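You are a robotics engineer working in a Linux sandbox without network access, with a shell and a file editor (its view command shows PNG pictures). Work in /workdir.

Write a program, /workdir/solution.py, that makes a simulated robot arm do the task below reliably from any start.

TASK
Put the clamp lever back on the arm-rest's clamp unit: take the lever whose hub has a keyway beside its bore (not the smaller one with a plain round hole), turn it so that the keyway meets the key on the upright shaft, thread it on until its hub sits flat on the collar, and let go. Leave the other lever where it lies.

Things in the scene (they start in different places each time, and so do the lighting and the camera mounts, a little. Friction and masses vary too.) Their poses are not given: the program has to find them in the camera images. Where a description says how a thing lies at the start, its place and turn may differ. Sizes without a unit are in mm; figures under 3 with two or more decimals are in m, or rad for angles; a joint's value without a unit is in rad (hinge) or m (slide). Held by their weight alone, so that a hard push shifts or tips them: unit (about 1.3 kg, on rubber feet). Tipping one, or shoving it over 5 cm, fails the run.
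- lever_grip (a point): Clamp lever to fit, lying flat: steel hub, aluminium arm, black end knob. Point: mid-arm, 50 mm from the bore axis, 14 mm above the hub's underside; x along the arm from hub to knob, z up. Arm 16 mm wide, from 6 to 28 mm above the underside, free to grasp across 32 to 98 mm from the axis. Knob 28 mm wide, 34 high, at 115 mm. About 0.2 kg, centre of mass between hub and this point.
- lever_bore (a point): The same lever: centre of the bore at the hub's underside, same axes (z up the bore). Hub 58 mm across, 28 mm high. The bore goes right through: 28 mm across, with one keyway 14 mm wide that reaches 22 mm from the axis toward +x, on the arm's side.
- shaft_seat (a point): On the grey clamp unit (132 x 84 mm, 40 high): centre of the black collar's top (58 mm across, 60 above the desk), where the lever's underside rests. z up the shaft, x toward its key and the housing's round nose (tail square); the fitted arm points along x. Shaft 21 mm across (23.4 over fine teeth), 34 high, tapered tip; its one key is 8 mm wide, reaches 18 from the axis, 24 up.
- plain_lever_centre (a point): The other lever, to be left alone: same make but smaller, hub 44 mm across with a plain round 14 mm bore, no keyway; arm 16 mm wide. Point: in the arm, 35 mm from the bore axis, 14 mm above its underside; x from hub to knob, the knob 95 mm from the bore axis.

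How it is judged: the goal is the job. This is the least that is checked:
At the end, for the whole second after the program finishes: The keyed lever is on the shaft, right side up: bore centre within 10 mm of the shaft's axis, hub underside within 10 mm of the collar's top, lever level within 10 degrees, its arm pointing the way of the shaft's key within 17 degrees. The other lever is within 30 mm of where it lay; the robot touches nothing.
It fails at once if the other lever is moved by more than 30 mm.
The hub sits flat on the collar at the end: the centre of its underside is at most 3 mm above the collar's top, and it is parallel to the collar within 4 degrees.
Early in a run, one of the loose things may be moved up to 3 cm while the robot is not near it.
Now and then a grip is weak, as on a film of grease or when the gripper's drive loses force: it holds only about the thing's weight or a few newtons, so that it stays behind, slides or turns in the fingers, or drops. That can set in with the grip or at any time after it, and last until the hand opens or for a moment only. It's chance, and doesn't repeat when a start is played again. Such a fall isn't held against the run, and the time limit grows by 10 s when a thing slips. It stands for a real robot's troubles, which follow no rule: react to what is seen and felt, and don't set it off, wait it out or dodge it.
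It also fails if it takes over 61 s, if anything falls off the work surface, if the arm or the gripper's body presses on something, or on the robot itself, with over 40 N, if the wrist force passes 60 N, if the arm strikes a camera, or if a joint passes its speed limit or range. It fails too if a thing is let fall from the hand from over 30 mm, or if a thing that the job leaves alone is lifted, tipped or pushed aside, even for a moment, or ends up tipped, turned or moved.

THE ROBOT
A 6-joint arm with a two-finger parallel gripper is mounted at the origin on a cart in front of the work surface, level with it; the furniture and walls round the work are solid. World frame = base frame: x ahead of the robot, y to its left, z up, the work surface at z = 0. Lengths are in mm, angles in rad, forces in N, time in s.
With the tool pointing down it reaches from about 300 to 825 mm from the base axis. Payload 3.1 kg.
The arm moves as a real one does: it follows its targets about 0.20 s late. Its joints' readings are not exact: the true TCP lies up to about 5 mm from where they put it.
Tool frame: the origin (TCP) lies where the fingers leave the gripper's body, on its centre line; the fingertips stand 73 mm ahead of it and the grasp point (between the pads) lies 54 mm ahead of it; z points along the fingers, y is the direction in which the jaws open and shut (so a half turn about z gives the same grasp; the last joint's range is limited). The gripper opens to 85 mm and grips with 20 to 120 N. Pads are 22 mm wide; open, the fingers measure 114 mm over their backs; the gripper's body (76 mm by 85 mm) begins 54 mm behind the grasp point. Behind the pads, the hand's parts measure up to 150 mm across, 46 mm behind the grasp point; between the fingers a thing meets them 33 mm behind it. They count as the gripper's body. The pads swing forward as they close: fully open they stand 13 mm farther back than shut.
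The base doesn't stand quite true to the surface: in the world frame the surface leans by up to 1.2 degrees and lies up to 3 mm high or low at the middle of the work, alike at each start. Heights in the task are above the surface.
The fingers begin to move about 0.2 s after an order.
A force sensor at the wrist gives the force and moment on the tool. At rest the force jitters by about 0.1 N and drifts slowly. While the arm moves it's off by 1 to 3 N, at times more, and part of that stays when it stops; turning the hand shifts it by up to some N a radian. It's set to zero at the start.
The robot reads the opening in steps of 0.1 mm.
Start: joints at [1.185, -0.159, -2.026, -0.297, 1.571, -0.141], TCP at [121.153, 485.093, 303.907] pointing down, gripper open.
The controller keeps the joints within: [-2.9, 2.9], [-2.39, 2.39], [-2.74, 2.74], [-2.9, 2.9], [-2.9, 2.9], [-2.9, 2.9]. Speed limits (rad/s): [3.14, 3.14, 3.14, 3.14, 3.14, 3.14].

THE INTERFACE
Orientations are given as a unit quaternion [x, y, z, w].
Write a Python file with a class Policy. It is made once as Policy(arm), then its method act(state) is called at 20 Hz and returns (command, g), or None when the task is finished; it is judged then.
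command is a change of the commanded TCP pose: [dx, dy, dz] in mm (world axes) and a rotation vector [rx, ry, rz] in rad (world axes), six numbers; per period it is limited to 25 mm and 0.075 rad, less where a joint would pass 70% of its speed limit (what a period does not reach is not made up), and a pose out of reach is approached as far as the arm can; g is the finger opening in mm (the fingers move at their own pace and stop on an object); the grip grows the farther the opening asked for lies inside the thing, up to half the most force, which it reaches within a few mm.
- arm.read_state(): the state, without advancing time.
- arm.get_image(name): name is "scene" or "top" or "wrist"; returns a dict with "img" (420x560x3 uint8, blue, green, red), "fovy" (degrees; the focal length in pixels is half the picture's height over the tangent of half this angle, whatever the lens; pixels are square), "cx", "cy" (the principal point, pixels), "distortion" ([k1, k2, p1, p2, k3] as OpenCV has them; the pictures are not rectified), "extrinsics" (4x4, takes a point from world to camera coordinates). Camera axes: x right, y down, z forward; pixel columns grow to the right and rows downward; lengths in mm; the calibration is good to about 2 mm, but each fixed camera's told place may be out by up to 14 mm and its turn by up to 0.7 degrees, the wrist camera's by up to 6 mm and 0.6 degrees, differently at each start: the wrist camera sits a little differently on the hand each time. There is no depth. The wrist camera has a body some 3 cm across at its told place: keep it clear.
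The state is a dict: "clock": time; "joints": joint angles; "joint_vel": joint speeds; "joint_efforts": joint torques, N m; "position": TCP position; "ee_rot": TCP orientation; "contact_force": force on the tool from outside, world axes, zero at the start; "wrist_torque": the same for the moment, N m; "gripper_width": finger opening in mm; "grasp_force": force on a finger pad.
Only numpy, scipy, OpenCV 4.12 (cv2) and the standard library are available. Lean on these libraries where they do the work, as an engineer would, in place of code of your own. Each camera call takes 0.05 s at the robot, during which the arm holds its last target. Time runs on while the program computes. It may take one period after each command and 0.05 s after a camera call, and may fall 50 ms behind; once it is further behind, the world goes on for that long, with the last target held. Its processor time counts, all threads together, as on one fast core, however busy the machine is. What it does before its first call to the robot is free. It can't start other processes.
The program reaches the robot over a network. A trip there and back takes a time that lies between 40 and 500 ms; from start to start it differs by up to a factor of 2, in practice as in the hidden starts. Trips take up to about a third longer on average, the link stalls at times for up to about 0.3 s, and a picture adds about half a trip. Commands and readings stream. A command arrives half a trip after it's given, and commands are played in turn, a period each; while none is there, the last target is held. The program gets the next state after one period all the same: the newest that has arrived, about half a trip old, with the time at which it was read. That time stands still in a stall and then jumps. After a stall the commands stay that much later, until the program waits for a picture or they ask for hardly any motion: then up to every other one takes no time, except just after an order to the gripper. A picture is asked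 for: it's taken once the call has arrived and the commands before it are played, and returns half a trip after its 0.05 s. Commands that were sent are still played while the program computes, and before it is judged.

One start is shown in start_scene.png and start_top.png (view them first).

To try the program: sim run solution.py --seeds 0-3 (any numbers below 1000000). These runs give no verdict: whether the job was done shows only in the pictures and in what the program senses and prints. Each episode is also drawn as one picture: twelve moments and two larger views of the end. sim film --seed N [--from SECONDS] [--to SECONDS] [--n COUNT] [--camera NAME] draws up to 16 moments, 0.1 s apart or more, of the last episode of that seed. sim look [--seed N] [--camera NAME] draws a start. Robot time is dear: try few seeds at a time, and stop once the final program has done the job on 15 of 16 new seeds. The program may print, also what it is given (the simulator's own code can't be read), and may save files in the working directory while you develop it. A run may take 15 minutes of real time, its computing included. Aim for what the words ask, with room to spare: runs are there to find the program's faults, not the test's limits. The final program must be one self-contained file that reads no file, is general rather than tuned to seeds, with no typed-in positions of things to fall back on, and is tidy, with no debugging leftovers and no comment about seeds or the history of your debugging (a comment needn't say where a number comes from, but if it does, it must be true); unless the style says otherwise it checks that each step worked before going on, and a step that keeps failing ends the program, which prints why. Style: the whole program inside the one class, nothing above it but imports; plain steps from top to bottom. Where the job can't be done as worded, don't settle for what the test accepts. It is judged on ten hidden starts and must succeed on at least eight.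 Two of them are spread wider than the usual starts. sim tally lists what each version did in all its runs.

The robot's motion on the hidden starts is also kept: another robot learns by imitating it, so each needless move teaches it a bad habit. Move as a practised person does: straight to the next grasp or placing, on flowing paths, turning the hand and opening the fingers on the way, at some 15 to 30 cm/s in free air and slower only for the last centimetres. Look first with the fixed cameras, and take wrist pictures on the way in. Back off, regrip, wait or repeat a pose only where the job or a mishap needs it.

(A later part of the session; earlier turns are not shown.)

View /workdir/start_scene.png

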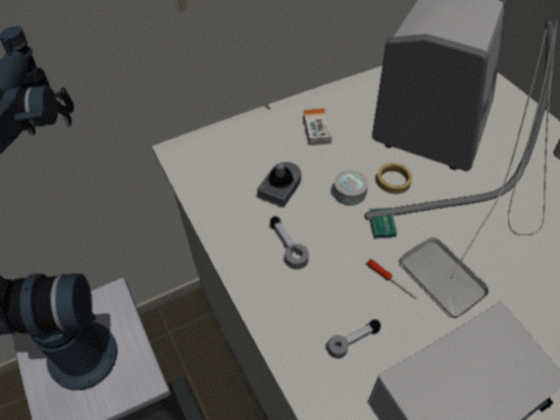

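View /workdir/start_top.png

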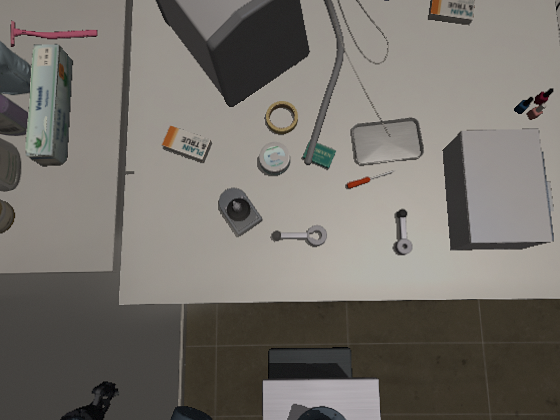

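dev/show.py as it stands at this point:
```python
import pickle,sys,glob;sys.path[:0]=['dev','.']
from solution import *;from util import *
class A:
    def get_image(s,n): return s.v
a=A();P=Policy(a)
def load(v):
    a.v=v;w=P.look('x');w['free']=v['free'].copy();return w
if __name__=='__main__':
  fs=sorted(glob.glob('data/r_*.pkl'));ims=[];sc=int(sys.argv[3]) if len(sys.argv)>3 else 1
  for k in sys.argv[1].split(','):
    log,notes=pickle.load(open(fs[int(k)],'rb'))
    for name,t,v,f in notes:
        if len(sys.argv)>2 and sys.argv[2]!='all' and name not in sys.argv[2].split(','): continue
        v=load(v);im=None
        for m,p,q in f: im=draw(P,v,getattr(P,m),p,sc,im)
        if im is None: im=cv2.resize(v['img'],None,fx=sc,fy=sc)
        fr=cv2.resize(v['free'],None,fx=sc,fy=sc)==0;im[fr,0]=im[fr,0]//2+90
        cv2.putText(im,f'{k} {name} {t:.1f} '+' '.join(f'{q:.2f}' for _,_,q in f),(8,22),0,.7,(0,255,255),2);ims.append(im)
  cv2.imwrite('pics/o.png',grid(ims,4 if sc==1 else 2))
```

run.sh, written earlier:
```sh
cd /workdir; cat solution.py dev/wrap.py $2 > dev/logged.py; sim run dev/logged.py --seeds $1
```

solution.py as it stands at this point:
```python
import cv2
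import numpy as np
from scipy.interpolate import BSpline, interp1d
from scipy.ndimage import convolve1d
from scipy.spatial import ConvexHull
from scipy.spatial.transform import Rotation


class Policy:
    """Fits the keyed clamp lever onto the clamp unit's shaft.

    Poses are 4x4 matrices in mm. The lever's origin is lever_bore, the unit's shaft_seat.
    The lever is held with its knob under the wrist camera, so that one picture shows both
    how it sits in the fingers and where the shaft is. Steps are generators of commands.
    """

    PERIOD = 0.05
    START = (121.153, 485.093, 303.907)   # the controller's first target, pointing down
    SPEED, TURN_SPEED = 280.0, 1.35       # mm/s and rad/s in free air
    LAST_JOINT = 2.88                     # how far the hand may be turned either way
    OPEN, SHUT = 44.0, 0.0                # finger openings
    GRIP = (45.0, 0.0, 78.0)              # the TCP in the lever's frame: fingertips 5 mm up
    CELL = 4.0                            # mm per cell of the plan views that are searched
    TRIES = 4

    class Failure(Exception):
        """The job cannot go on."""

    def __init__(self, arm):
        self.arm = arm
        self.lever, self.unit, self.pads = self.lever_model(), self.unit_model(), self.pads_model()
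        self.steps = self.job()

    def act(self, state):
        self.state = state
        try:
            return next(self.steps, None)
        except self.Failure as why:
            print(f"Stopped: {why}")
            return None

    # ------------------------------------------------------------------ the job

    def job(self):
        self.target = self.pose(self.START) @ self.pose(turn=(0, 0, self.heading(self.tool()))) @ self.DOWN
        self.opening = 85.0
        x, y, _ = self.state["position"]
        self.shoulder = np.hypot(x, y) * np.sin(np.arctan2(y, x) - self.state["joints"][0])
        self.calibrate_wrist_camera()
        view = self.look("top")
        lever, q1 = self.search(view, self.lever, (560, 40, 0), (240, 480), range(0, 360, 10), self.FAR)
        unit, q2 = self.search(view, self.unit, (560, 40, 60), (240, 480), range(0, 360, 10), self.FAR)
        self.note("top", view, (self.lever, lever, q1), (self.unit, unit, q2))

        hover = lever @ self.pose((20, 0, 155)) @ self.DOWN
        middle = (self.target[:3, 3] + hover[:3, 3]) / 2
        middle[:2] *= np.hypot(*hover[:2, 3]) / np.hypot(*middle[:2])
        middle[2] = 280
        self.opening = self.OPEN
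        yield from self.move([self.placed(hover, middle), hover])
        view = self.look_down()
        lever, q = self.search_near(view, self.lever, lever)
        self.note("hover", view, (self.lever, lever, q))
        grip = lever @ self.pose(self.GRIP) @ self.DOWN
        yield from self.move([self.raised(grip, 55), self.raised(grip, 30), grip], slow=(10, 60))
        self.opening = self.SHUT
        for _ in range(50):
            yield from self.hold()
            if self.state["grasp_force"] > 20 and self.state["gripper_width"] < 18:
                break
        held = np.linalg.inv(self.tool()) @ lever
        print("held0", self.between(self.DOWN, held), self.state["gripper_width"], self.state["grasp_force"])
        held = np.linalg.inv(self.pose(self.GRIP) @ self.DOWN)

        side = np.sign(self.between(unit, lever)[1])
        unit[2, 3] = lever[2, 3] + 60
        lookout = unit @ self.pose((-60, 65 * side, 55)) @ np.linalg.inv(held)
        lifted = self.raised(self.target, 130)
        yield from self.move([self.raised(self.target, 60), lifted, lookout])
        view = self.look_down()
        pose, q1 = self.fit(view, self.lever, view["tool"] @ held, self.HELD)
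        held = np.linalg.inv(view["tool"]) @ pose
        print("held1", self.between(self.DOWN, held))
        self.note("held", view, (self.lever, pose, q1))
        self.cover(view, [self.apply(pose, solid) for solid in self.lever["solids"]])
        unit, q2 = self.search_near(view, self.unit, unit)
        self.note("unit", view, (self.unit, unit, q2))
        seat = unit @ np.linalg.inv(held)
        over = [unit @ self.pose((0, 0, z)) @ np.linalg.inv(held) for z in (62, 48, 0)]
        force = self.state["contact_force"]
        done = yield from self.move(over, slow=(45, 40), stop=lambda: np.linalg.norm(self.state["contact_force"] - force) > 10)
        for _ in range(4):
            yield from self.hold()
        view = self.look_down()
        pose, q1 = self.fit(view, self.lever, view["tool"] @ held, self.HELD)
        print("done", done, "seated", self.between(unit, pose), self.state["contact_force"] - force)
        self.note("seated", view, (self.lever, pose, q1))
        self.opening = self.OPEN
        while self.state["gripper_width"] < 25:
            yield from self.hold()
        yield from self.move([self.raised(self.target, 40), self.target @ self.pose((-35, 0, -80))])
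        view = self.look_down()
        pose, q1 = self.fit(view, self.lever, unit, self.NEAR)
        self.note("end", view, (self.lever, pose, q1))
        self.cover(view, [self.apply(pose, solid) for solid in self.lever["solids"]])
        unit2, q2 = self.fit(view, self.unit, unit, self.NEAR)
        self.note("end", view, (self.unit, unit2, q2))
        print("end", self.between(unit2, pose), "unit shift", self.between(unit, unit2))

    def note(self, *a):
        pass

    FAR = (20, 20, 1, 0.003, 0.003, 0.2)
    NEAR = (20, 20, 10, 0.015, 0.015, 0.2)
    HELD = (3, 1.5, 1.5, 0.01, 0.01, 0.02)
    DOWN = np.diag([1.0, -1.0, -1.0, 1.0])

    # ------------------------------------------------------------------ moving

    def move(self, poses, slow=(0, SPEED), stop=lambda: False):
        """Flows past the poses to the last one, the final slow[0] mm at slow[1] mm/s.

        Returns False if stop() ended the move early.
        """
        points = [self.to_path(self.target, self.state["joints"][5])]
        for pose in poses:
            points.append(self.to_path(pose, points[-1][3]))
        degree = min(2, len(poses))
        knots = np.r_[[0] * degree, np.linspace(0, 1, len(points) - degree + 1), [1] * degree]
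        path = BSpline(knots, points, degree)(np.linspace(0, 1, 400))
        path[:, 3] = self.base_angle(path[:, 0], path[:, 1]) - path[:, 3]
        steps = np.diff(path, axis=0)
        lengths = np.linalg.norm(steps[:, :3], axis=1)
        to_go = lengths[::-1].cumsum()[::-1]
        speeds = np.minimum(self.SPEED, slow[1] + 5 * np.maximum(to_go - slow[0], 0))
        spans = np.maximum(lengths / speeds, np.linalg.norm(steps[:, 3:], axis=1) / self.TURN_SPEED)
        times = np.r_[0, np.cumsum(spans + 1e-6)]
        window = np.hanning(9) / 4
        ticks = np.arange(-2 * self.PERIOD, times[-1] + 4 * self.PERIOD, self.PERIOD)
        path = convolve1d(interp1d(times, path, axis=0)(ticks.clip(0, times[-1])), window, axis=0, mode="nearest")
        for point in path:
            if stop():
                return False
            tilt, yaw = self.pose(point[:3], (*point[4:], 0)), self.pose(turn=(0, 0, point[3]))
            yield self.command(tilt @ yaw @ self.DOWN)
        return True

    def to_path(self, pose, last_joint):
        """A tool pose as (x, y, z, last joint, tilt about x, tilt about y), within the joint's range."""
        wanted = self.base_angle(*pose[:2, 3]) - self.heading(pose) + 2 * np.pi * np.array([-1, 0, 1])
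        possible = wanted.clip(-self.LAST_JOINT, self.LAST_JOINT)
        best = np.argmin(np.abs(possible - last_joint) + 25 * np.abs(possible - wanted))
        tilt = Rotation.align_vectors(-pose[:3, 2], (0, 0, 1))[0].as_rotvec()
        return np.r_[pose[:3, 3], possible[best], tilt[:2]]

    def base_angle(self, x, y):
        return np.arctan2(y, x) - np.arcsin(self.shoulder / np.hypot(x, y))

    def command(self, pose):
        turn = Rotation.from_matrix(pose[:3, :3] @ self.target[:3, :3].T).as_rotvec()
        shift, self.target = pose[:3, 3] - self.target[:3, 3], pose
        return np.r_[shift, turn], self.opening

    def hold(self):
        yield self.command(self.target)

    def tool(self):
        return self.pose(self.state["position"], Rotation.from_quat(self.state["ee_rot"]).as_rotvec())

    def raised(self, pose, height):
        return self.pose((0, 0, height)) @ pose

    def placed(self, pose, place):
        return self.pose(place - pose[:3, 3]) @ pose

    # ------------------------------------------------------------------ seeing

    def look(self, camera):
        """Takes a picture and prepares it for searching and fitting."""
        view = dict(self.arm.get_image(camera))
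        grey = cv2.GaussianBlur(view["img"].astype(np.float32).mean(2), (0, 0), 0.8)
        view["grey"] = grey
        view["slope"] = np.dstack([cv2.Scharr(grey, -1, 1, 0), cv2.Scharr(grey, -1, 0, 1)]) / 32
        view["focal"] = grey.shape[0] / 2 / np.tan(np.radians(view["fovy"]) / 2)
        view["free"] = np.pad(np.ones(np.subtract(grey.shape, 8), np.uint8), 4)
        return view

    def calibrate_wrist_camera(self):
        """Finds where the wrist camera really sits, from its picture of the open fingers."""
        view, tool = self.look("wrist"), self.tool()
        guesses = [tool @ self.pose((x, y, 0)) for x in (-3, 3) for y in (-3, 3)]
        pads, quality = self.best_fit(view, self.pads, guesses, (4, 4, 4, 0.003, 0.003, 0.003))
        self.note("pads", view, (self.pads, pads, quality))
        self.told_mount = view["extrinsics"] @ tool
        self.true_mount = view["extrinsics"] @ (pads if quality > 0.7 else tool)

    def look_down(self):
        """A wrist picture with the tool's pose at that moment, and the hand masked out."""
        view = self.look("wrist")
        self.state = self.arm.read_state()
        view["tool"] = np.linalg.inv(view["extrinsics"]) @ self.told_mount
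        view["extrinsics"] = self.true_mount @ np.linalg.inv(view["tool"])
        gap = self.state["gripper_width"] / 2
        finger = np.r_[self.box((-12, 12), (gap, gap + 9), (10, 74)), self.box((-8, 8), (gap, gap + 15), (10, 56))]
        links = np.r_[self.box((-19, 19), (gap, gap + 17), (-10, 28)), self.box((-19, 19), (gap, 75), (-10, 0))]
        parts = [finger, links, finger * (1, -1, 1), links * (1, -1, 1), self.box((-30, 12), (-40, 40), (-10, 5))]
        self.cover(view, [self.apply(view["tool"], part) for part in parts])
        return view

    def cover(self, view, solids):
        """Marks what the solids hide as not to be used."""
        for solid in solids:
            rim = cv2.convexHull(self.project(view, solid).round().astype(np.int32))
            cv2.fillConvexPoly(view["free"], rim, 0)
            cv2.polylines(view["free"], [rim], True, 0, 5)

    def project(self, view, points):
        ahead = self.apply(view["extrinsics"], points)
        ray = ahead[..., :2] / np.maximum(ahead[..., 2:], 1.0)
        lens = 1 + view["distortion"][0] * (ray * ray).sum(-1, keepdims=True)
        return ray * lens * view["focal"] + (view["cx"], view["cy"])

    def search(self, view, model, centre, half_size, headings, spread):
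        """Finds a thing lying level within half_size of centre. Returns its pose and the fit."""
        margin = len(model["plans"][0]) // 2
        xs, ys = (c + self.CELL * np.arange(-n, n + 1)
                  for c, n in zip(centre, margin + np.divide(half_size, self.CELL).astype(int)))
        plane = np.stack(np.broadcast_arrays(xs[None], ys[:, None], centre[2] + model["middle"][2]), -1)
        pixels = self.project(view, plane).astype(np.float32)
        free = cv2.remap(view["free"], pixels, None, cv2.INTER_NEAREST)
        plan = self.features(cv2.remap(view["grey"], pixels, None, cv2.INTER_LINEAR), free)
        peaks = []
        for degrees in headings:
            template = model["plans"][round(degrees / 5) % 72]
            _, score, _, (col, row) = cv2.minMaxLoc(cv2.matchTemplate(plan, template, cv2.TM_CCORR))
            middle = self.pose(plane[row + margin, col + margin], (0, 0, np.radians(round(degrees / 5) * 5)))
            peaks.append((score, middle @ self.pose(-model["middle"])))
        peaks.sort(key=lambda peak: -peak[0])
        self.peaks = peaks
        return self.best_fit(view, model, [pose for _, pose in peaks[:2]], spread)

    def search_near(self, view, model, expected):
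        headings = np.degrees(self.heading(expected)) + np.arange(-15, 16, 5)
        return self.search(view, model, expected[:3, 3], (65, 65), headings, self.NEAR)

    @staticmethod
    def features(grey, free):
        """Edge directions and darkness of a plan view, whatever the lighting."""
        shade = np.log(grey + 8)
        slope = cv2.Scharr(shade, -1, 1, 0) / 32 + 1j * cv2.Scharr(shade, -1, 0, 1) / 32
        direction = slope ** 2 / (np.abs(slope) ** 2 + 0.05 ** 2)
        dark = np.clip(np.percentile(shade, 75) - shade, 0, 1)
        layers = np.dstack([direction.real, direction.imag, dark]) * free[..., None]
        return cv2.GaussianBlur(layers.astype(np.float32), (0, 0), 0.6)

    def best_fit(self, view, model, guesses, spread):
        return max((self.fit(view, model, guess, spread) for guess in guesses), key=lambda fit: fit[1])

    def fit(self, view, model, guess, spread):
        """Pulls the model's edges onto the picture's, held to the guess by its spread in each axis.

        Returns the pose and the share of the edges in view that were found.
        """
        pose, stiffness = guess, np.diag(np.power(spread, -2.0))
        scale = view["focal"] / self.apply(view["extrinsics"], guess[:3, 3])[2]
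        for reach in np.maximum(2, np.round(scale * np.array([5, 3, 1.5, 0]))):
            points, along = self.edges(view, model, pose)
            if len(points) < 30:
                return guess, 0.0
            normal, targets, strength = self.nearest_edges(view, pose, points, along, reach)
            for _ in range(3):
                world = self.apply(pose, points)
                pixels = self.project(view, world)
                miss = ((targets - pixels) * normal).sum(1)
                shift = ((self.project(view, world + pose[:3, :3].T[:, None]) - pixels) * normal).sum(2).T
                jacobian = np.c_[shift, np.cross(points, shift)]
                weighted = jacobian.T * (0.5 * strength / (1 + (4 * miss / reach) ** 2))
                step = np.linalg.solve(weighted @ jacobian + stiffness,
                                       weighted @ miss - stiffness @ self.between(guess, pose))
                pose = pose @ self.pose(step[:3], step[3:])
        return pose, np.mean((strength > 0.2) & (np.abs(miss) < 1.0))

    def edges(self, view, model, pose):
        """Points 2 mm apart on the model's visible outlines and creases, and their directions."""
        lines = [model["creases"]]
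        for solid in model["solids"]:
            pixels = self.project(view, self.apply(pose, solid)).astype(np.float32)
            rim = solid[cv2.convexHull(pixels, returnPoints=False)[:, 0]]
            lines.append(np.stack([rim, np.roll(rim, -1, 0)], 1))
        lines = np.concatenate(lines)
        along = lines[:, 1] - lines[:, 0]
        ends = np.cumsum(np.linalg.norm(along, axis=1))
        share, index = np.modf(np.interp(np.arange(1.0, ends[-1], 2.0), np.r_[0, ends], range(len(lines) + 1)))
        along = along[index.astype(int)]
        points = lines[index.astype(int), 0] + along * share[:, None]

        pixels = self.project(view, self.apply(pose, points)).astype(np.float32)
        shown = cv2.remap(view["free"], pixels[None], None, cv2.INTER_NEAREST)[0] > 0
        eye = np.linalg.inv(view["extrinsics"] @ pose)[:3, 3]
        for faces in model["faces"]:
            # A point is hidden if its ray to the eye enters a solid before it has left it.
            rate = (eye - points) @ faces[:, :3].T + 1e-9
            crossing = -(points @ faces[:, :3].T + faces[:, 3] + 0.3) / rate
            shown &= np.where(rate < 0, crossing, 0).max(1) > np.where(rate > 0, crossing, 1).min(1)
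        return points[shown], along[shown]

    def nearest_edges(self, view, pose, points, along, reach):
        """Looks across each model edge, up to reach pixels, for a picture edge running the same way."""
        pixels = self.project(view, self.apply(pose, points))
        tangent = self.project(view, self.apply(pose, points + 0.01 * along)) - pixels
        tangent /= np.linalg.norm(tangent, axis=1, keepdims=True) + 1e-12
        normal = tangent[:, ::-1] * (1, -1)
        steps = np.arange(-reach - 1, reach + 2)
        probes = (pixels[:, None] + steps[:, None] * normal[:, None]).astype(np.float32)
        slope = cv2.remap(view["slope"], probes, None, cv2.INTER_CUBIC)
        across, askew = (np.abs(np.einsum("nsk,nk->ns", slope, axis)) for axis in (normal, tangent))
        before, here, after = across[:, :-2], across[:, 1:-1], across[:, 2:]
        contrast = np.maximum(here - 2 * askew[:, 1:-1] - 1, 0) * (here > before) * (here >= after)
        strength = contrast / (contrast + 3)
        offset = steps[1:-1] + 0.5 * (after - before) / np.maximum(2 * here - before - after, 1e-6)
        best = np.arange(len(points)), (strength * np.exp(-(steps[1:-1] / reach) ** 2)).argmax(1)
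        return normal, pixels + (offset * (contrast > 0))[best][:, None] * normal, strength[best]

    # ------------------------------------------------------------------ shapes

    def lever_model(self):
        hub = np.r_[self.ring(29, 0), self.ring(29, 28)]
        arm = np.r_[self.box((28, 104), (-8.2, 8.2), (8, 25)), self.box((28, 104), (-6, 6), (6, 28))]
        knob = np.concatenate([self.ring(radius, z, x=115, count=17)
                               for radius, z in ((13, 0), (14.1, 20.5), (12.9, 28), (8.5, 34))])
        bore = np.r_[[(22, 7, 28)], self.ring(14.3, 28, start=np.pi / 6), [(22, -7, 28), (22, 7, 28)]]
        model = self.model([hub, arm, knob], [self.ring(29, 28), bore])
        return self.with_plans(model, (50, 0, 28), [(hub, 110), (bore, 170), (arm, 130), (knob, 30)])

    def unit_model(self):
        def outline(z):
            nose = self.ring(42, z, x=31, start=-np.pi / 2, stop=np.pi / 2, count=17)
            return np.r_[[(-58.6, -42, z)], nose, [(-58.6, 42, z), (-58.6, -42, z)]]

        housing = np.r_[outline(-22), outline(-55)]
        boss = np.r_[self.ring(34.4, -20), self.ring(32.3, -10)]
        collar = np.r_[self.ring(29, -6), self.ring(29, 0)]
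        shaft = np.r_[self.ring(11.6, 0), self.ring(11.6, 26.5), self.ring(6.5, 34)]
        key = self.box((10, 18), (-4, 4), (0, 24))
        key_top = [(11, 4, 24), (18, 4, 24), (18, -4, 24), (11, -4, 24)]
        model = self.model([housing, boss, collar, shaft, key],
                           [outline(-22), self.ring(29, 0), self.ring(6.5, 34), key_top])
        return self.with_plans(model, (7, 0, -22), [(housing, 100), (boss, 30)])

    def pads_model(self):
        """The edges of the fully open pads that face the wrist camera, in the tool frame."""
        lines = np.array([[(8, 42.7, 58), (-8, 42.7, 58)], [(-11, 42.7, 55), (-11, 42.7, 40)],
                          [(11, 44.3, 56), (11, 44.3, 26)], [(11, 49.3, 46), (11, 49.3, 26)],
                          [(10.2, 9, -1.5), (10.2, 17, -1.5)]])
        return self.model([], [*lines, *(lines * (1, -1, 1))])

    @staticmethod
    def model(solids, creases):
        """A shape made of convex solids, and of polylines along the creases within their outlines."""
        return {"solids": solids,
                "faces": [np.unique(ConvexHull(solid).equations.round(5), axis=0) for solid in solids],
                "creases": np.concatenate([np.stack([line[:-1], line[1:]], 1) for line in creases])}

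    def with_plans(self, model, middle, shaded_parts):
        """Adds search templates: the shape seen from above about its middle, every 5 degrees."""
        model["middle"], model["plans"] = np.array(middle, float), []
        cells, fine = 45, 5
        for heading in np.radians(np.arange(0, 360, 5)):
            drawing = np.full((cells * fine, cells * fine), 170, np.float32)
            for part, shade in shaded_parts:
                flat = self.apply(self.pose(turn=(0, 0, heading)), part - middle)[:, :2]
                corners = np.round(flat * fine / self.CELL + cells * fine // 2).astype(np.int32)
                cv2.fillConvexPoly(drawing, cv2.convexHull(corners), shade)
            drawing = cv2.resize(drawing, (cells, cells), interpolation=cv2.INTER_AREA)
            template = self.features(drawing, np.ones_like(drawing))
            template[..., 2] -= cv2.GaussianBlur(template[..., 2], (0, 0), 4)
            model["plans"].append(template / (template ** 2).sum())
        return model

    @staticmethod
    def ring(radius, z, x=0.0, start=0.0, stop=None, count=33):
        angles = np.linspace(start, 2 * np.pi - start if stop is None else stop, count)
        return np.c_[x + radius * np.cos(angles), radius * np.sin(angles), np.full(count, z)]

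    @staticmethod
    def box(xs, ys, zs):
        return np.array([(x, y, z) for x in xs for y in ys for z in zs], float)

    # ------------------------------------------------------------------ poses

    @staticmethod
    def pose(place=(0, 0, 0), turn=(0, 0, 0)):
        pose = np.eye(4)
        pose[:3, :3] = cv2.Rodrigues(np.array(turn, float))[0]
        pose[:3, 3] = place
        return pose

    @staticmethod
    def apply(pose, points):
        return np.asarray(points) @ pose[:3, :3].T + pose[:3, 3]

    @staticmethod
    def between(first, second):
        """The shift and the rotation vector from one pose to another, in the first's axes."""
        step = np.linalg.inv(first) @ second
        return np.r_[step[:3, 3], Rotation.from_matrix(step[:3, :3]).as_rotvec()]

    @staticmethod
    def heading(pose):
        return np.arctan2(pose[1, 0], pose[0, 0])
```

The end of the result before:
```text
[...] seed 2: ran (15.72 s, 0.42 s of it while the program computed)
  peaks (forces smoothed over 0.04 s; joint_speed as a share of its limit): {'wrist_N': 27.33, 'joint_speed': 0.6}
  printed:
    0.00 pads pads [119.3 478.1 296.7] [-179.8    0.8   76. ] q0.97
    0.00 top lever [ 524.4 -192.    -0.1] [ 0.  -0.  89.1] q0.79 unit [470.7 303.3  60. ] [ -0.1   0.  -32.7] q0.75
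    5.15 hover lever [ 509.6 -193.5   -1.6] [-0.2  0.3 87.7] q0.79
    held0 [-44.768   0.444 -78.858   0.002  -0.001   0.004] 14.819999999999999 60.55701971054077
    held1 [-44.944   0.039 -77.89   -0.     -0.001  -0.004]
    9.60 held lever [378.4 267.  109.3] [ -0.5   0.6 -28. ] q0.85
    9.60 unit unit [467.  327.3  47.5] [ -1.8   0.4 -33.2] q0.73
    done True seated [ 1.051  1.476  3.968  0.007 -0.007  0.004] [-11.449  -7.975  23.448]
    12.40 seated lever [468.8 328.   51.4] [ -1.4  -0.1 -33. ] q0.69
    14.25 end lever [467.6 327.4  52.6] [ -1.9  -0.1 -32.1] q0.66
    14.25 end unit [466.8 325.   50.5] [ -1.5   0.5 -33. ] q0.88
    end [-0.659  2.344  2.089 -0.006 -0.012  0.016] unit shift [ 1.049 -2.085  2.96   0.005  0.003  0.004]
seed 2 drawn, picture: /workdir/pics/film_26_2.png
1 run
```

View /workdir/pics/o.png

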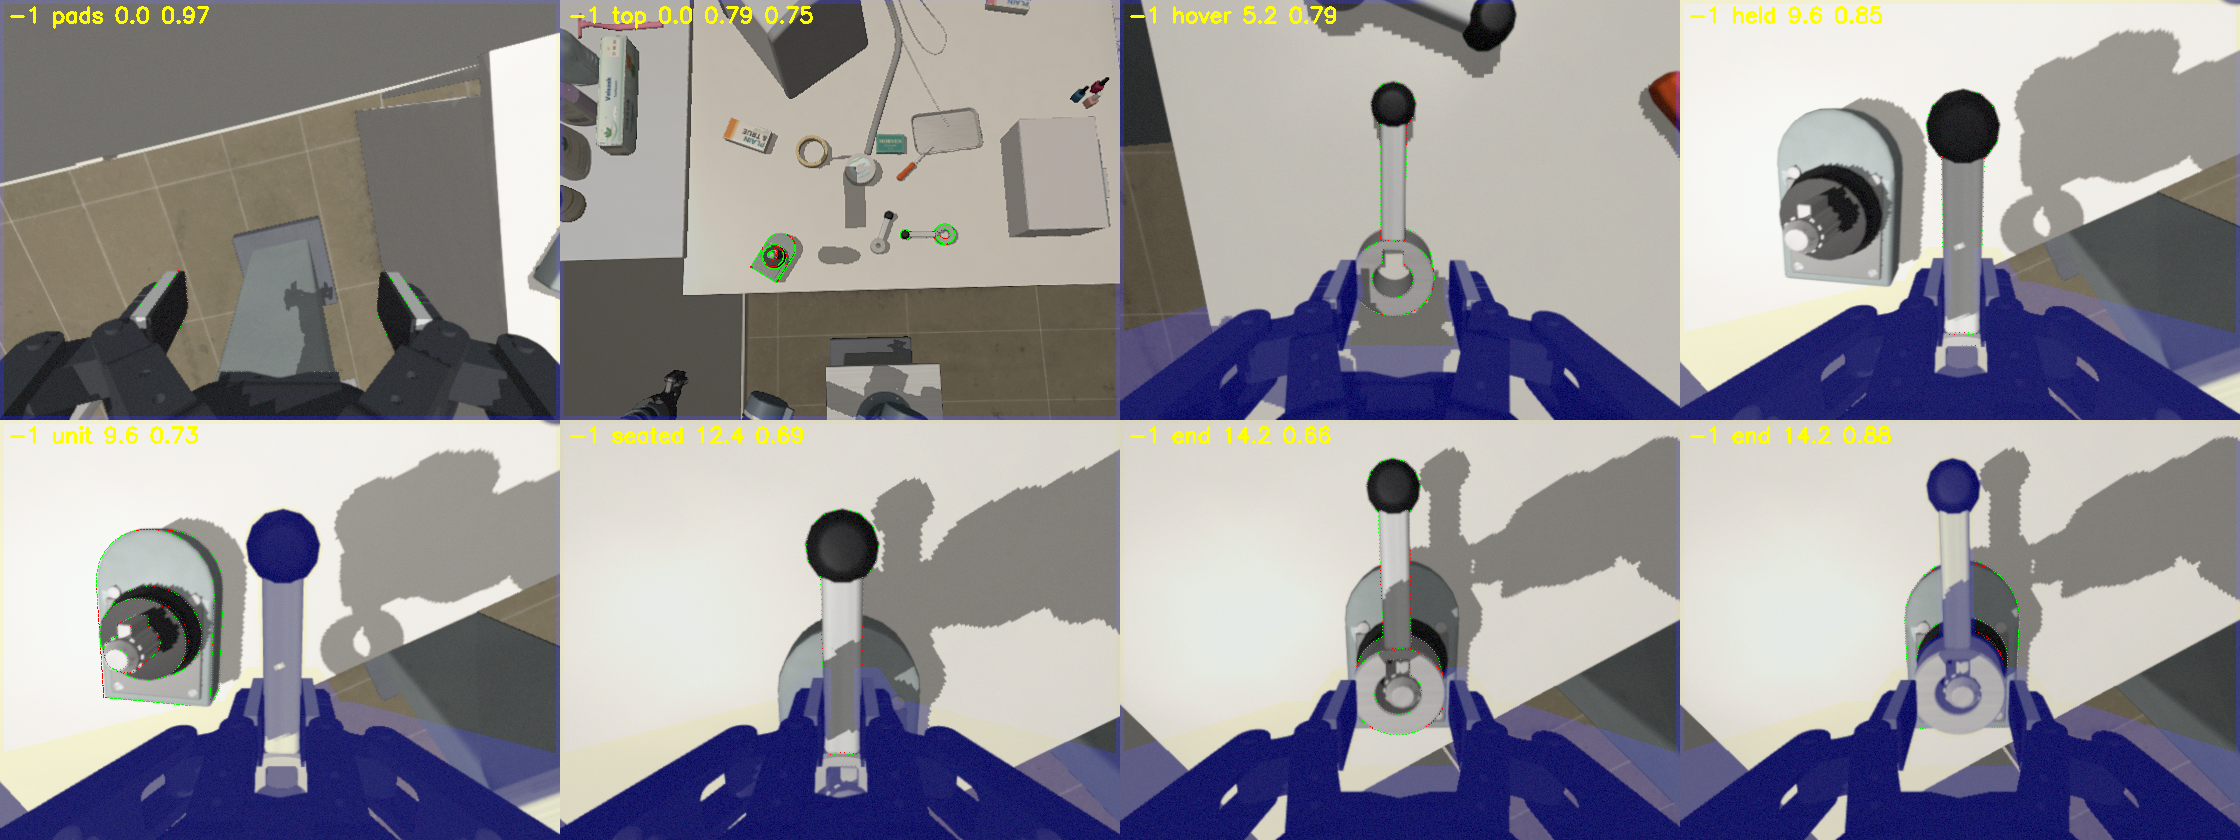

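```bash
cd /workdir; python3 - <<'E'
import sys;sys.path[:0]=['dev','.']
from show import *
log,notes=pickle.load(open(sorted(glob.glob('data/r_*.pkl'))[-1],'rb'))
n=notes[4];v=load(n[2]);a=draw(P,v,P.unit,n[3][0][1],5)[480:1480,430:1230]
b=cv2.resize((255*(v['img']/255)**.7).astype(np.uint8),None,fx=5,fy=5,interpolation=cv2.INTER_CUBIC)
c=cv2.resize((255*(notes[5][2]['img']/255)**.7).astype(np.uint8),None,fx=5,fy=5,interpolation=cv2.INTER_CUBIC)
cv2.imwrite('pics/o.png',np.hstack([a,b[480:1480,430:1230],c[1000:2000,1200:1600]]))
np.set_printoptions(precision=2,suppress=True,linewidth=200)
for st,T,g in log[::2]:
    if st['clock']>5: print(round(st['clock'],2),T[:3,3],st['position']-T[:3,3],st['contact_force'],st['wrist_torque'],g,round(st['gripper_width'],1),round(st['grasp_force'],1))
E
```

View /workdir/pics/o.png

```text
5.2 [ 523.7  -170.27  153.03] [-0.44 -1.19  2.21] [ 0.2   0.32 -0.22] [-0.  0.  0.] 44.0 43.9 0.0
5.3 [ 519.19 -162.35  142.88] [ 4.73 -9.39 12.13] [ 0.04  0.42 -0.1 ] [-0.02  0.01 -0.  ] 44.0 43.9 0.0
5.4 [ 513.57 -152.48  124.22] [ 10.72 -19.31  30.71] [-0.03  0.45  0.1 ] [-0.01 -0.01 -0.  ] 44.0 43.9 0.0
5.5 [ 511.27 -148.45  106.06] [ 13.21 -23.38  48.83] [-0.12  0.3   0.07] [-0.   -0.01  0.  ] 44.0 43.9 0.0
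5.6 [ 511.08 -148.1    93.51] [ 13.52 -23.72  61.36] [-0.07  0.5   0.06] [-0.01 -0.    0.01] 44.0 43.9 0.0
5.7 [ 511.08 -148.1    85.42] [ 14.4  -24.13  70.25] [0.61 0.24 0.12] [-0.01 -0.01  0.01] 44.0 43.9 0.0
5.8 [ 511.08 -148.1    79.73] [ 12.54 -21.04  71.07] [ 0.58 -0.05  0.69] [-0.01 -0.    0.  ] 44.0 43.9 0.0
5.9 [ 511.08 -148.1    76.76] [  8.38 -13.64  60.18] [ 0.53 -0.56  0.67] [0.01 0.   0.  ] 44.0 43.9 0.0
6.0 [ 511.08 -148.1    76.17] [ 5.09 -7.75 44.33] [-0.14  0.14 -0.27] [ 0.02  0.02 -0.01] 44.0 43.9 0.0
6.1 [ 511.08 -148.1    76.17] [ 3.28 -4.76 29.91] [-0.23  0.43 -0.43] [0.   0.   0.01] 0.0 43.9 0.0
6.2 [ 511.08 -148.1    76.17] [ 2.48 -3.55 19.02] [ 0.39  0.58 -0.38] [ 0.01  0.01 -0.  ] 0.0 43.9 0.0
6.3 [ 511.08 -148.1    76.17] [ 1.85 -2.69 10.92] [ 0.67  0.05 -0.18] [0.   0.   0.01] 0.0 43.9 0.0
6.4 [ 511.08 -148.1    76.17] [ 1.05 -1.71  5.23] [-0.14  0.02 -0.3 ] [-0.    0.02  0.  ] 0.0 43.9 0.0
6.5 [ 511.08 -148.1    76.17] [ 0.67 -0.99  2.39] [ 0.11  0.   -0.05] [-0.01  0.01  0.01] 0.0 43.9 0.0
6.6 [ 511.08 -148.1    76.17] [ 0.49 -0.52  1.2 ] [ 0.01 -0.06  0.01] [0. 0. 0.] 0.0 42.6 0.0
6.7 [ 511.08 -148.1    76.17] [ 0.36 -0.25  0.67] [ 0.3   0.22 -0.04] [-0.01  0.   -0.  ] 0.0 28.2 0.0
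6.8 [ 511.08 -148.1    76.69] [ 0.45 -0.2   0.32] [ 0.14 -0.41  0.  ] [-0.09  0.08 -0.  ] 0.0 14.8 60.6
6.9 [ 511.08 -148.1    84.2 ] [ 0.54 -0.01 -7.29] [0.79 0.25 1.61] [-0.05  0.01  0.02] 0.0 14.8 61.1
7.0 [ 511.08 -148.1   104.67] [  0.52   0.   -27.77] [0.77 0.65 1.84] [0.03 0.   0.01] 0.0 14.8 60.9
7.1 [ 511.07 -148.08  132.14] [  0.54  -0.02 -55.25] [0.08 0.96 3.25] [ 0.09  0.13 -0.  ] 0.0 14.8 61.1
7.2 [ 510.54 -145.63  158.67] [  1.1   -2.47 -81.8 ] [-0.42  1.17  4.96] [0.15 0.28 0.  ] 0.0 14.8 61.4
7.3 [ 507.95 -133.74  177.8 ] [   3.68  -14.37 -100.93] [-0.34  1.24  4.91] [ 0.15  0.27 -0.03] 0.0 14.8 61.4
7.4 [ 503.25 -112.09  186.79] [   6.39  -35.29 -109.26] [-0.35  0.17 -4.15] [ 0.1   0.06 -0.01] 0.0 14.8 60.3
7.5 [497.91 -87.51 190.5 ] [  11.14  -58.57 -101.17] [ 0.84 -0.44 -2.57] [-0.03 -0.02  0.01] 0.0 14.8 60.4
7.6 [492.48 -62.53 192.66] [ 14.77 -82.66 -84.96] [ 0.26  0.08 -2.94] [ 0.09  0.03 -0.  ] 0.0 14.8 60.3
7.7 [486.97 -37.19 194.06] [  20.71 -106.93  -61.77] [ 0.47 -0.29 -2.15] [-0.01 -0.03  0.  ] 0.0 14.8 60.4
7.8 [481.39 -11.5  194.97] [  25.25 -125.58  -40.48] [-0.26 -1.02 -0.72] [-0.03 -0.04  0.  ] 0.0 14.8 60.4
7.9 [475.73  14.53 195.5 ] [  30.12 -137.57  -22.84] [-0.52 -2.27 -0.24] [-0.05 -0.07  0.  ] 0.0 14.8 60.4
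8.0 [470.01  40.85 195.73] [  31.89 -143.19  -13.64] [-0.16 -0.41 -0.86] [ 0.04 -0.02  0.02] 0.0 14.8 60.4
8.1 [464.23  67.43 195.73] [  32.51 -146.27   -9.04] [ 1.01 -0.75 -0.15] [ 0.06 -0.04 -0.  ] 0.0 14.8 60.4
8.2 [458.41  94.19 195.53] [  32.97 -148.4    -6.11] [-0.14 -1.31 -1.6 ] [ 0.06 -0.04 -0.01] 0.0 14.8 60.3
8.3 [452.57 121.08 195.17] [  33.34 -150.02   -4.06] [-0.68 -0.4  -1.92] [ 0.05 -0.05 -0.01] 0.0 14.8 60.3
8.4 [446.72 148.   194.65] [  33.6  -151.26   -2.54] [ 0.2  -0.85 -2.26] [ 0.04 -0.06 -0.01] 0.0 14.8 60.3
8.5 [440.88 174.88 194.01] [  33.8  -152.13   -1.31] [-0.29 -2.11 -2.43] [ 0.03 -0.07 -0.02] 0.0 14.8 60.3
8.6 [435.06 201.64 193.27] [  33.89 -152.61   -0.3 ] [-0.11 -1.13 -3.3 ] [ 0.03 -0.08 -0.03] 0.0 14.8 60.3
8.7 [429.37 227.81 192.45] [  33.81 -152.29    0.5 ] [-0.45 -1.23 -2.43] [ 0.02 -0.09 -0.02] 0.0 14.8 60.3
8.8 [425.01 247.91 191.78] [  32.34 -145.74    0.96] [-1.08 -1.15 -1.53] [ 0.02 -0.1  -0.02] 0.0 14.8 60.3
8.9 [423.25 256.01 191.5 ] [  27.37 -127.25    1.27] [-1.59 -0.68 -1.35] [-0.   -0.09 -0.03] 0.0 14.8 60.3
9.0 [423.06 256.85 191.47] [  19.23 -101.83   -1.55] [-3.77 -0.77 -2.82] [-0.   -0.07 -0.03] 0.0 14.8 60.3
9.65 [425.46 258.24 191.33] [-6.68 -1.46 -3.39] [-2.06 -0.82 -1.96] [-0.02 -0.11 -0.01] 0.0 14.8 60.3
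9.75 [437.56 265.23 190.57] [-17.35  -7.74  -1.11] [-2.29 -0.65 -2.25] [-0.04 -0.09 -0.03] 0.0 14.8 60.3
9.85 [459.16 277.71 188.96] [-38.25 -19.76   1.24] [-2.52 -0.5  -2.28] [-0.04 -0.09 -0.03] 0.0 14.8 60.3
9.95 [481.05 290.34 186.73] [-59.69 -32.13   3.96] [-2.75 -0.35 -2.4 ] [-0.03 -0.08 -0.03] 0.0 14.8 60.3
10.05 [497.19 299.65 183.7 ] [-75.12 -41.81   7.27] [-2.74 -0.64 -2.01] [-0.06 -0.07 -0.03] 0.0 14.8 60.3
10.15 [505.36 304.33 178.95] [-80.9  -45.72  12.18] [-3.56 -1.02 -2.47] [-0.09 -0.01 -0.02] 0.0 14.8 60.3
10.25 [507.42 305.47 173.21] [-74.02 -42.85  18.49] [-3.79 -1.79 -2.04] [-0.09  0.02 -0.02] 0.0 14.8 60.3
10.35 [507.42 305.42 168.34] [-57.65 -35.38  23.1 ] [-2.92 -1.13 -2.25] [-0.09 -0.05 -0.03] 0.0 14.8 60.3
10.45 [507.33 305.33 164.24] [-38.25 -25.24  25.57] [-2.7  -0.19 -2.04] [-0.02 -0.1  -0.03] 0.0 14.8 60.3
10.55 [507.24 305.24 160.24] [-20.13 -16.27  26.98] [-1.68  0.25 -2.37] [ 0.   -0.16 -0.03] 0.0 14.8 60.3
10.65 [507.15 305.15 156.24] [ -6.83 -10.74  26.88] [-1.39  0.23 -2.55] [ 0.   -0.17 -0.04] 0.0 14.8 60.3
10.75 [507.06 305.06 152.24] [ 0.34 -8.97 24.98] [-0.82 -1.32 -1.97] [-0.14 -0.24 -0.02] 0.0 14.8 60.3
10.85 [506.98 304.97 148.25] [ 0.94 -5.41 22.62] [-2.73 -0.62 -2.34] [-0.02 -0.11 -0.01] 0.0 14.8 60.3
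10.95 [506.89 304.87 144.25] [ 1.34 -2.78 22.78] [-2.47 -0.64 -1.96] [-0.01 -0.11 -0.02] 0.0 14.8 60.3
11.05 [506.8  304.78 140.25] [ 1.8  -0.74 23.83] [-2.57 -0.27 -1.69] [-0.04 -0.11 -0.02] 0.0 14.8 60.3
11.15 [506.71 304.69 136.25] [ 2.61  0.75 25.36] [-2.69 -0.27 -2.17] [-0.03 -0.1  -0.03] 0.0 14.8 60.3
11.25 [506.62 304.6  132.26] [ 2.86  1.3  26.01] [-3.76 -1.94  0.52] [-0.3   0.21  0.02] 0.0 14.8 60.7
11.35 [506.54 304.52 128.45] [ 1.86  0.89 24.23] [-3.6  -1.96  0.56] [-0.26  0.22  0.03] 0.0 14.8 60.8
11.45 [506.48 304.46 125.87] [ 1.23  0.67 21.98] [-2.8  -0.78 -1.94] [-0.11 -0.05 -0.01] 0.0 14.8 60.3
11.55 [506.46 304.44 125.05] [ 0.91  0.72 18.63] [-2.41 -0.57 -1.8 ] [-0.05 -0.09 -0.02] 0.0 14.8 60.3
11.65 [506.46 304.44 125.01] [ 0.59  0.62 14.46] [-2.45 -0.69 -2.15] [-0.03 -0.1  -0.03] 0.0 14.8 60.3
11.75 [506.46 304.44 125.01] [ 0.33  0.51 10.3 ] [-2.25 -0.27 -1.83] [-0.03 -0.1  -0.01] 0.0 14.8 60.3
11.85 [506.46 304.44 125.01] [0.12 0.42 6.34] [-2.27 -0.82 -1.85] [-0.03 -0.11 -0.02] 44.0 14.8 60.3
12.5 [506.46 304.44 125.01] [1.36 0.89 4.22] [-14.38  -8.83  20.7 ] [-1.5   2.72  0.3 ] 44.0 14.8 63.6
12.6 [506.46 304.44 125.01] [1.36 0.9  4.23] [-14.44  -8.84  20.69] [-1.52  2.72  0.32] 44.0 14.8 63.6
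12.7 [506.46 304.44 125.01] [1.37 0.89 4.22] [-14.42  -8.86  20.87] [-1.51  2.73  0.31] 44.0 14.8 63.6
12.8 [506.46 304.44 125.01] [1.37 0.88 4.22] [-14.4   -8.65  20.76] [-1.5   2.74  0.3 ] 44.0 14.8 63.6
12.9 [506.46 304.44 125.01] [1.36 0.89 4.22] [-14.47  -8.7   20.77] [-1.51  2.74  0.3 ] 44.0 14.8 63.6
13.0 [506.46 304.44 125.01] [0.37 0.69 1.57] [-3.47 -1.02 -1.16] [-0.02  0.04 -0.03] 44.0 23.1 0.0
13.1 [506.24 304.61 127.76] [ 0.46  0.45 -1.86] [-2.25 -0.33  0.59] [ 0.   -0.02 -0.02] 44.0 38.1 0.0
13.2 [504.23 306.13 141.4 ] [  2.39  -1.12 -15.91] [-2.37 -0.48  0.19] [ 0.   -0.04 -0.03] 44.0 43.9 0.0
13.3 [498.14 310.73 165.06] [  8.44  -5.74 -39.65] [-2.57 -0.43  0.2 ] [ 0.01 -0.03 -0.02] 44.0 43.9 0.0
13.4 [488.63 317.93 187.91] [ 17.95 -12.93 -62.51] [-2.5  -0.55  0.24] [ 0.01 -0.02 -0.04] 44.0 43.9 0.0
13.5 [481.3  323.48 201.47] [ 25.28 -18.47 -76.06] [-2.5  -0.48  0.2 ] [ 0.03 -0.03 -0.03] 44.0 43.9 0.0
13.6 [479.07 325.17 205.09] [ 26.74 -20.51 -80.42] [-2.28 -0.56 -0.21] [ 0.01 -0.07 -0.04] 44.0 43.9 0.0
13.7 [478.97 325.24 205.24] [ 24.39 -21.28 -75.34] [-2.13 -1.29 -0.87] [-0.   -0.07 -0.03] 44.0 43.9 0.0
```

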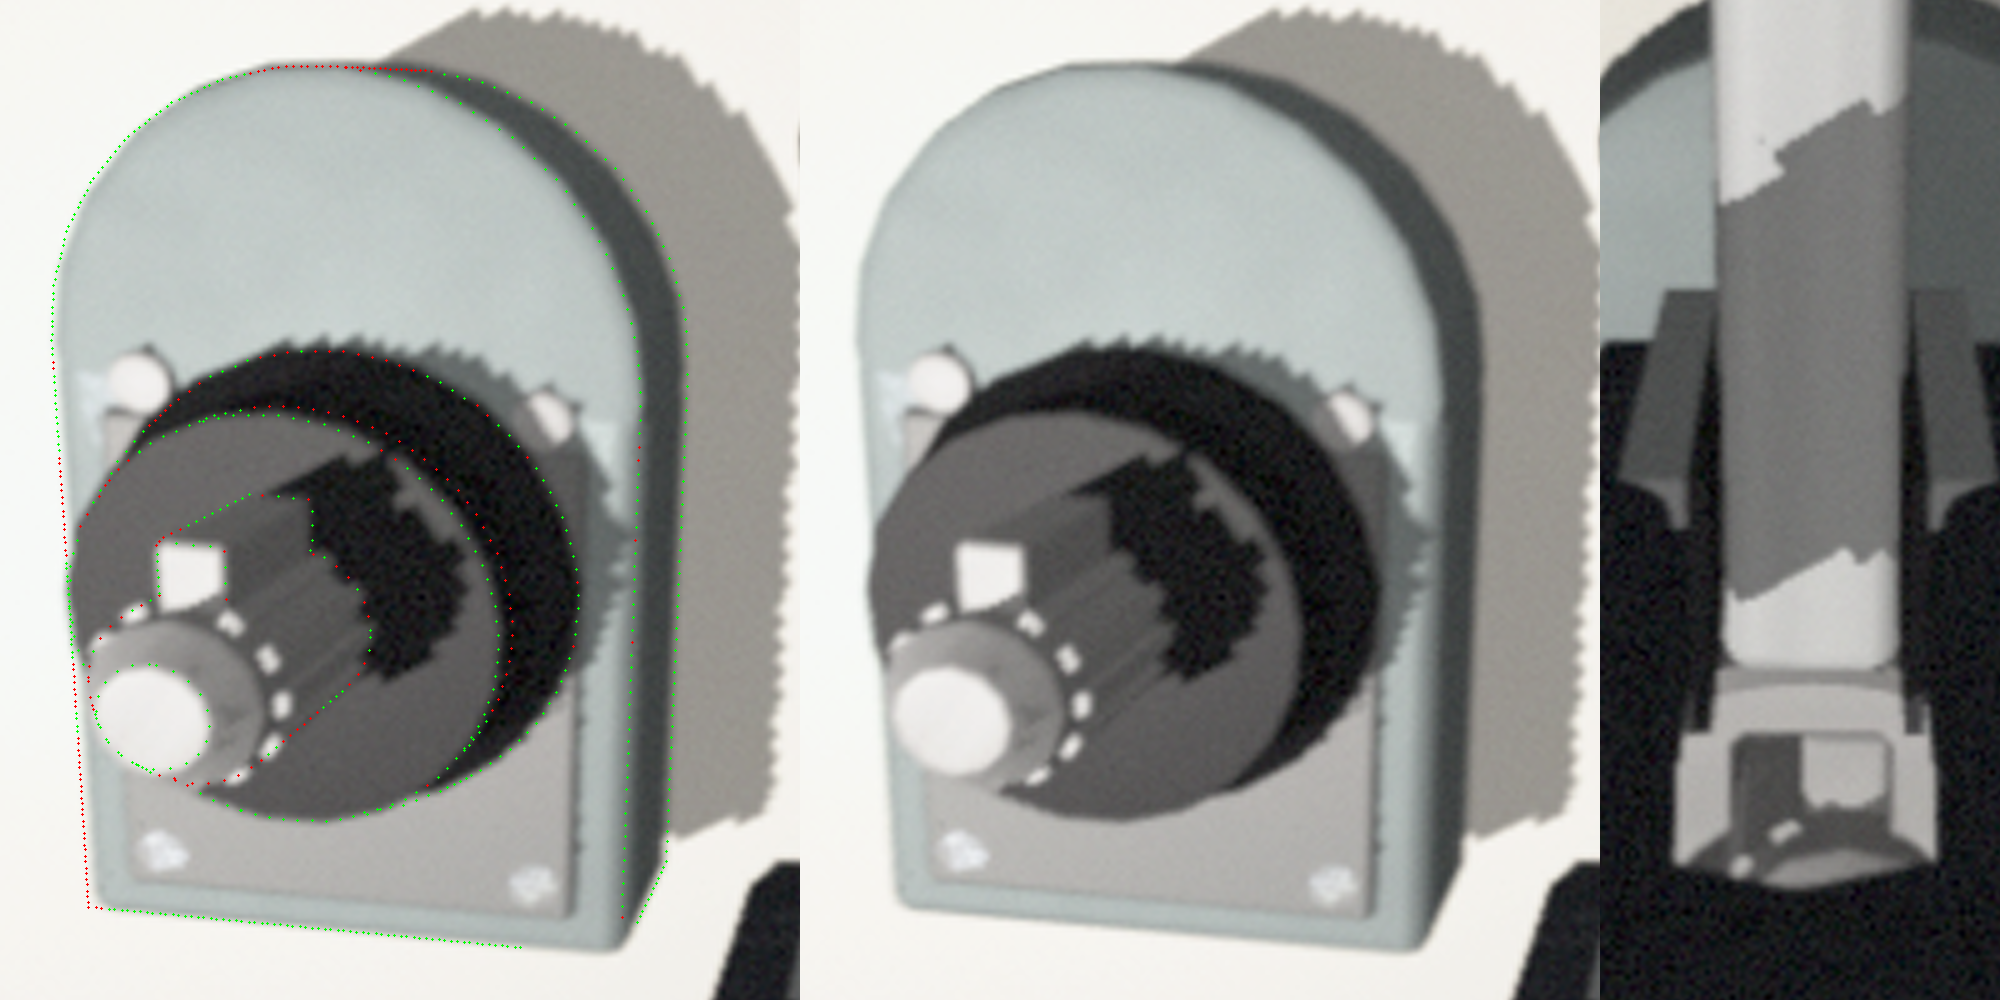

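```bash
cd /workdir; python3 - <<'E'
s=open('solution.py').read()
s=s.replace("""        speeds = np.minimum(self.SPEED, slow[1] + 5 * np.maximum(to_go - slow[0], 0))
""","""        braking = np.sqrt(slow[1] ** 2 + 2 * self.BRAKING * np.maximum(to_go - slow[0], 0))
        starting = np.sqrt(60 ** 2 + 4 * self.BRAKING * (to_go[0] - to_go))
        speeds = np.minimum(self.SPEED, np.minimum(starting, braking))
""").replace("slow=(0, SPEED)","slow=(0, 60)").replace("    LAST_JOINT =","    BRAKING = 500.0                       # mm/s2, gentle enough for the arm not to overshoot\n    LAST_JOINT =")
open('solution.py','w').write(s)
E
cat > dev/cal.py <<'E'
class Policy(Policy):
    def job(self):
        self.target = self.pose(self.START) @ self.pose(turn=(0, 0, self.heading(self.tool()))) @ self.DOWN
        self.opening = 85.0
        x, y, _ = self.state["position"]
        self.shoulder = np.hypot(x, y) * np.sin(np.arctan2(y, x) - self.state["joints"][0])
        self.calibrate_wrist_camera()
        view = self.look("top")
        lever, q1 = self.search(view, self.lever, (560, 40, 0), (240, 480), range(0, 360, 10), self.FAR)
        unit, q2 = self.search(view, self.unit, (560, 40, 52), (240, 480), range(0, 360, 10), self.FAR)
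        self.note("top", view, (self.lever, lever, q1), (self.unit, unit, q2))
        self.opening=44
        for m,T,offs in [(self.unit,unit,[(-15,65,140),(-15,-65,140),(-15,-50,200),(-25,0,125),(20,-60,135),(-60,-40,135)]),(self.lever,lever,[(20,0,190),(-20,0,140),(-20,60,140),(20,0,130)])]:
            for k,o in enumerate(offs):
                h=T@self.pose(o)@self.DOWN
                yield from self.move([self.raised(self.target,20),self.raised(h,20),h] if k==0 else [h])
                for rep in range(2 if k<2 else 1):
                    if rep or k>=2:
                        for _ in range(10): yield from self.hold()
                    v=self.look_down();p,q=self.search_near(v,m,T);self.note('settled' if rep or k>=2 else 'moving',v,(m,p,q))
E
bash dev/run.sh 3,5,20 dev/cal.py
```

```text
seed 3: stopped at 19.22 s: the arm or the gripper's body pressed on something with over 40 N (gripper body on uv_steriliser_c4) (19.22 s, 0.48 s of it while the program computed)
  peaks (forces smoothed over 0.04 s; joint_speed as a share of its limit): {'wrist_N': 42.55, 'joint_speed': 0.37}
  printed:
    0.00 pads pads [120.2 482.9 299.8] [-179.7    0.8   76.1] q0.94
    0.00 top lever [ 640.3 -330.1    0.2] [ -0.    0.  162.5] q0.84 unit [604.2 129.9  52.1] [-0.   0.1  7.2] q0.84
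    4.06 moving unit [597.6 139.9  51.3] [0.1 0.8 6.5] q0.72
    4.93 settled unit [597.5 139.8  51.3] [0.2 0.4 6.7] q0.68
    6.36 moving unit [597.6 142.2  51.3] [-1.7  0.3  6. ] q0.69
    7.23 settled unit [597.7 142.2  51.5] [-1.6  0.7  6.4] q0.67
    8.96 settled unit [597.5 142.1  50.9] [-1.3  0.6  6.1] q0.75
    10.74 settled unit [598.  140.6  51.8] [-0.7  1.2  6.4] q0.81
    12.47 settled unit [597.4 142.1  51.9] [-1.7 -0.3  5.5] q0.66
    14.19 settled unit [598.4 141.8  51.2] [-1.6  1.5  6.4] q0.73
    17.67 moving lever [ 618.5 -313.5   14.1] [ -0.3  -0.1 163.4] q0.28
    18.54 settled lever [ 617.2 -313.7    9.4] [ -0.1   0.2 163.1] q0.33
seed 5: ran (24.01 s, 0.53 s of it while the program computed)
  peaks (forces smoothed over 0.04 s; joint_speed as a share of its limit): {'wrist_N': 3.06, 'joint_speed': 0.23}
  printed:
    0.00 pads pads [122.1 486.2 294.9] [-179.8    0.8   76. ] q0.92
    0.00 top lever [ 479.1 -159.5    0.1] [ -0.   -0.  -14.4] q0.53 unit [497.2 347.3  52. ] [ -0.1   0.  -18.2] q0.76
    3.48 moving unit [493.9 346.5  47.6] [ -0.1   0.1 -17.2] q0.78
    4.34 settled unit [493.7 346.4  47.5] [ -0.1   0.1 -17.2] q0.76
    5.76 moving unit [495.1 349.   46.8] [ -1.8   0.  -17.7] q0.77
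    6.62 settled unit [495.2 349.2  46.8] [ -1.9   0.  -17.7] q0.80
    8.30 settled unit [495.2 348.2  47.9] [ -1.5   0.5 -17.6] q0.78
    10.07 settled unit [494.8 347.5  48.8] [ -1.2   0.5 -17.7] q0.87
    11.78 settled unit [494.8 349.5  46.9] [ -1.7   0.4 -17.7] q0.76
    13.50 settled unit [495.4 347.4  48.7] [ -1.8   1.1 -17.7] q0.77
    16.32 moving lever [ 447.4 -192.9    8.5] [  0.   -0.2 -29.7] q0.17
    17.18 settled lever [ 447.8 -192.4   10.1] [  0.   -0.1 -29.8] q0.16
    18.35 moving lever [ 446.1 -192.8    5.9] [ -0.1  -0.  -31.8] q0.17
    19.22 settled lever [ 446.6 -193.3    4. ] [ -0.2   0.  -32.2] q0.16
    20.83 settled lever [ 436.7 -191.7    6.3] [ -0.   -0.1 -23.5] q0.06
    22.56 settled lever [ 443.3 -200.9   -3.8] [ -0.1   0.1 -27.7] q0.14
seed 20: ran (24.08 s, 0.52 s of it while the program computed)
  peaks (forces smoothed over 0.04 s; joint_speed as a share of its limit): {'wrist_N': 3.15, 'joint_speed': 0.54}
  printed:
    0.00 pads pads [120.2 482.8 299.4] [-179.7    0.8   76.1] q0.91
    0.00 top lever [ 520.6 -204.1    0.1] [ 0.   0.  86.4] q0.74 unit [528.3 195.   52.2] [-0.   0.   2.3] q0.57
    3.74 moving unit [528.5 207.   50.7] [0.1 1.  1.7] q0.72
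    4.64 settled unit [528.4 206.9  50.6] [0.1 0.9 1.7] q0.71
    6.09 moving unit [527.9 209.7  49.8] [-1.   1.3  1.8] q0.66
    6.97 settled unit [528.1 209.8  49.9] [-1.2  1.5  1.9] q0.67
    8.67 settled unit [528.6 208.9  51.7] [-0.6  1.1  1.8] q0.66
    10.47 settled unit [528.8 207.9  51.6] [-0.8  1.2  1.7] q0.79
    12.25 settled unit [527.7 209.9  49.6] [-1.1  0.4  1.6] q0.67
    14.01 settled unit [529.1 208.7  51.1] [-1.2  1.7  1.5] q0.65
    16.25 moving lever [ 500.4 -197.1    0.7] [-0.3 -0.3 85.8] q0.76
    17.16 settled lever [ 500.6 -197.1    0.8] [-0.3 -0.1 85.8] q0.79
    18.35 moving lever [ 500.6 -196.9   -0. ] [ 0.3  0.1 86. ] q0.73
    19.24 settled lever [ 500.6 -196.9   -0.3] [ 0.4  0.  86. ] q0.72
    20.88 settled lever [ 500.8 -196.8   -0.3] [-0.   0.1 85.8] q0.71
    22.62 settled lever [ 500.4 -196.9    0.2] [ 0.4 -0.  85.8] q0.79
seed 3 drawn, picture: /workdir/pics/film_29_3.png
seed 5 drawn, picture: /workdir/pics/film_29_5.png
seed 20 drawn, picture: /workdir/pics/film_29_20.png
3 run
```

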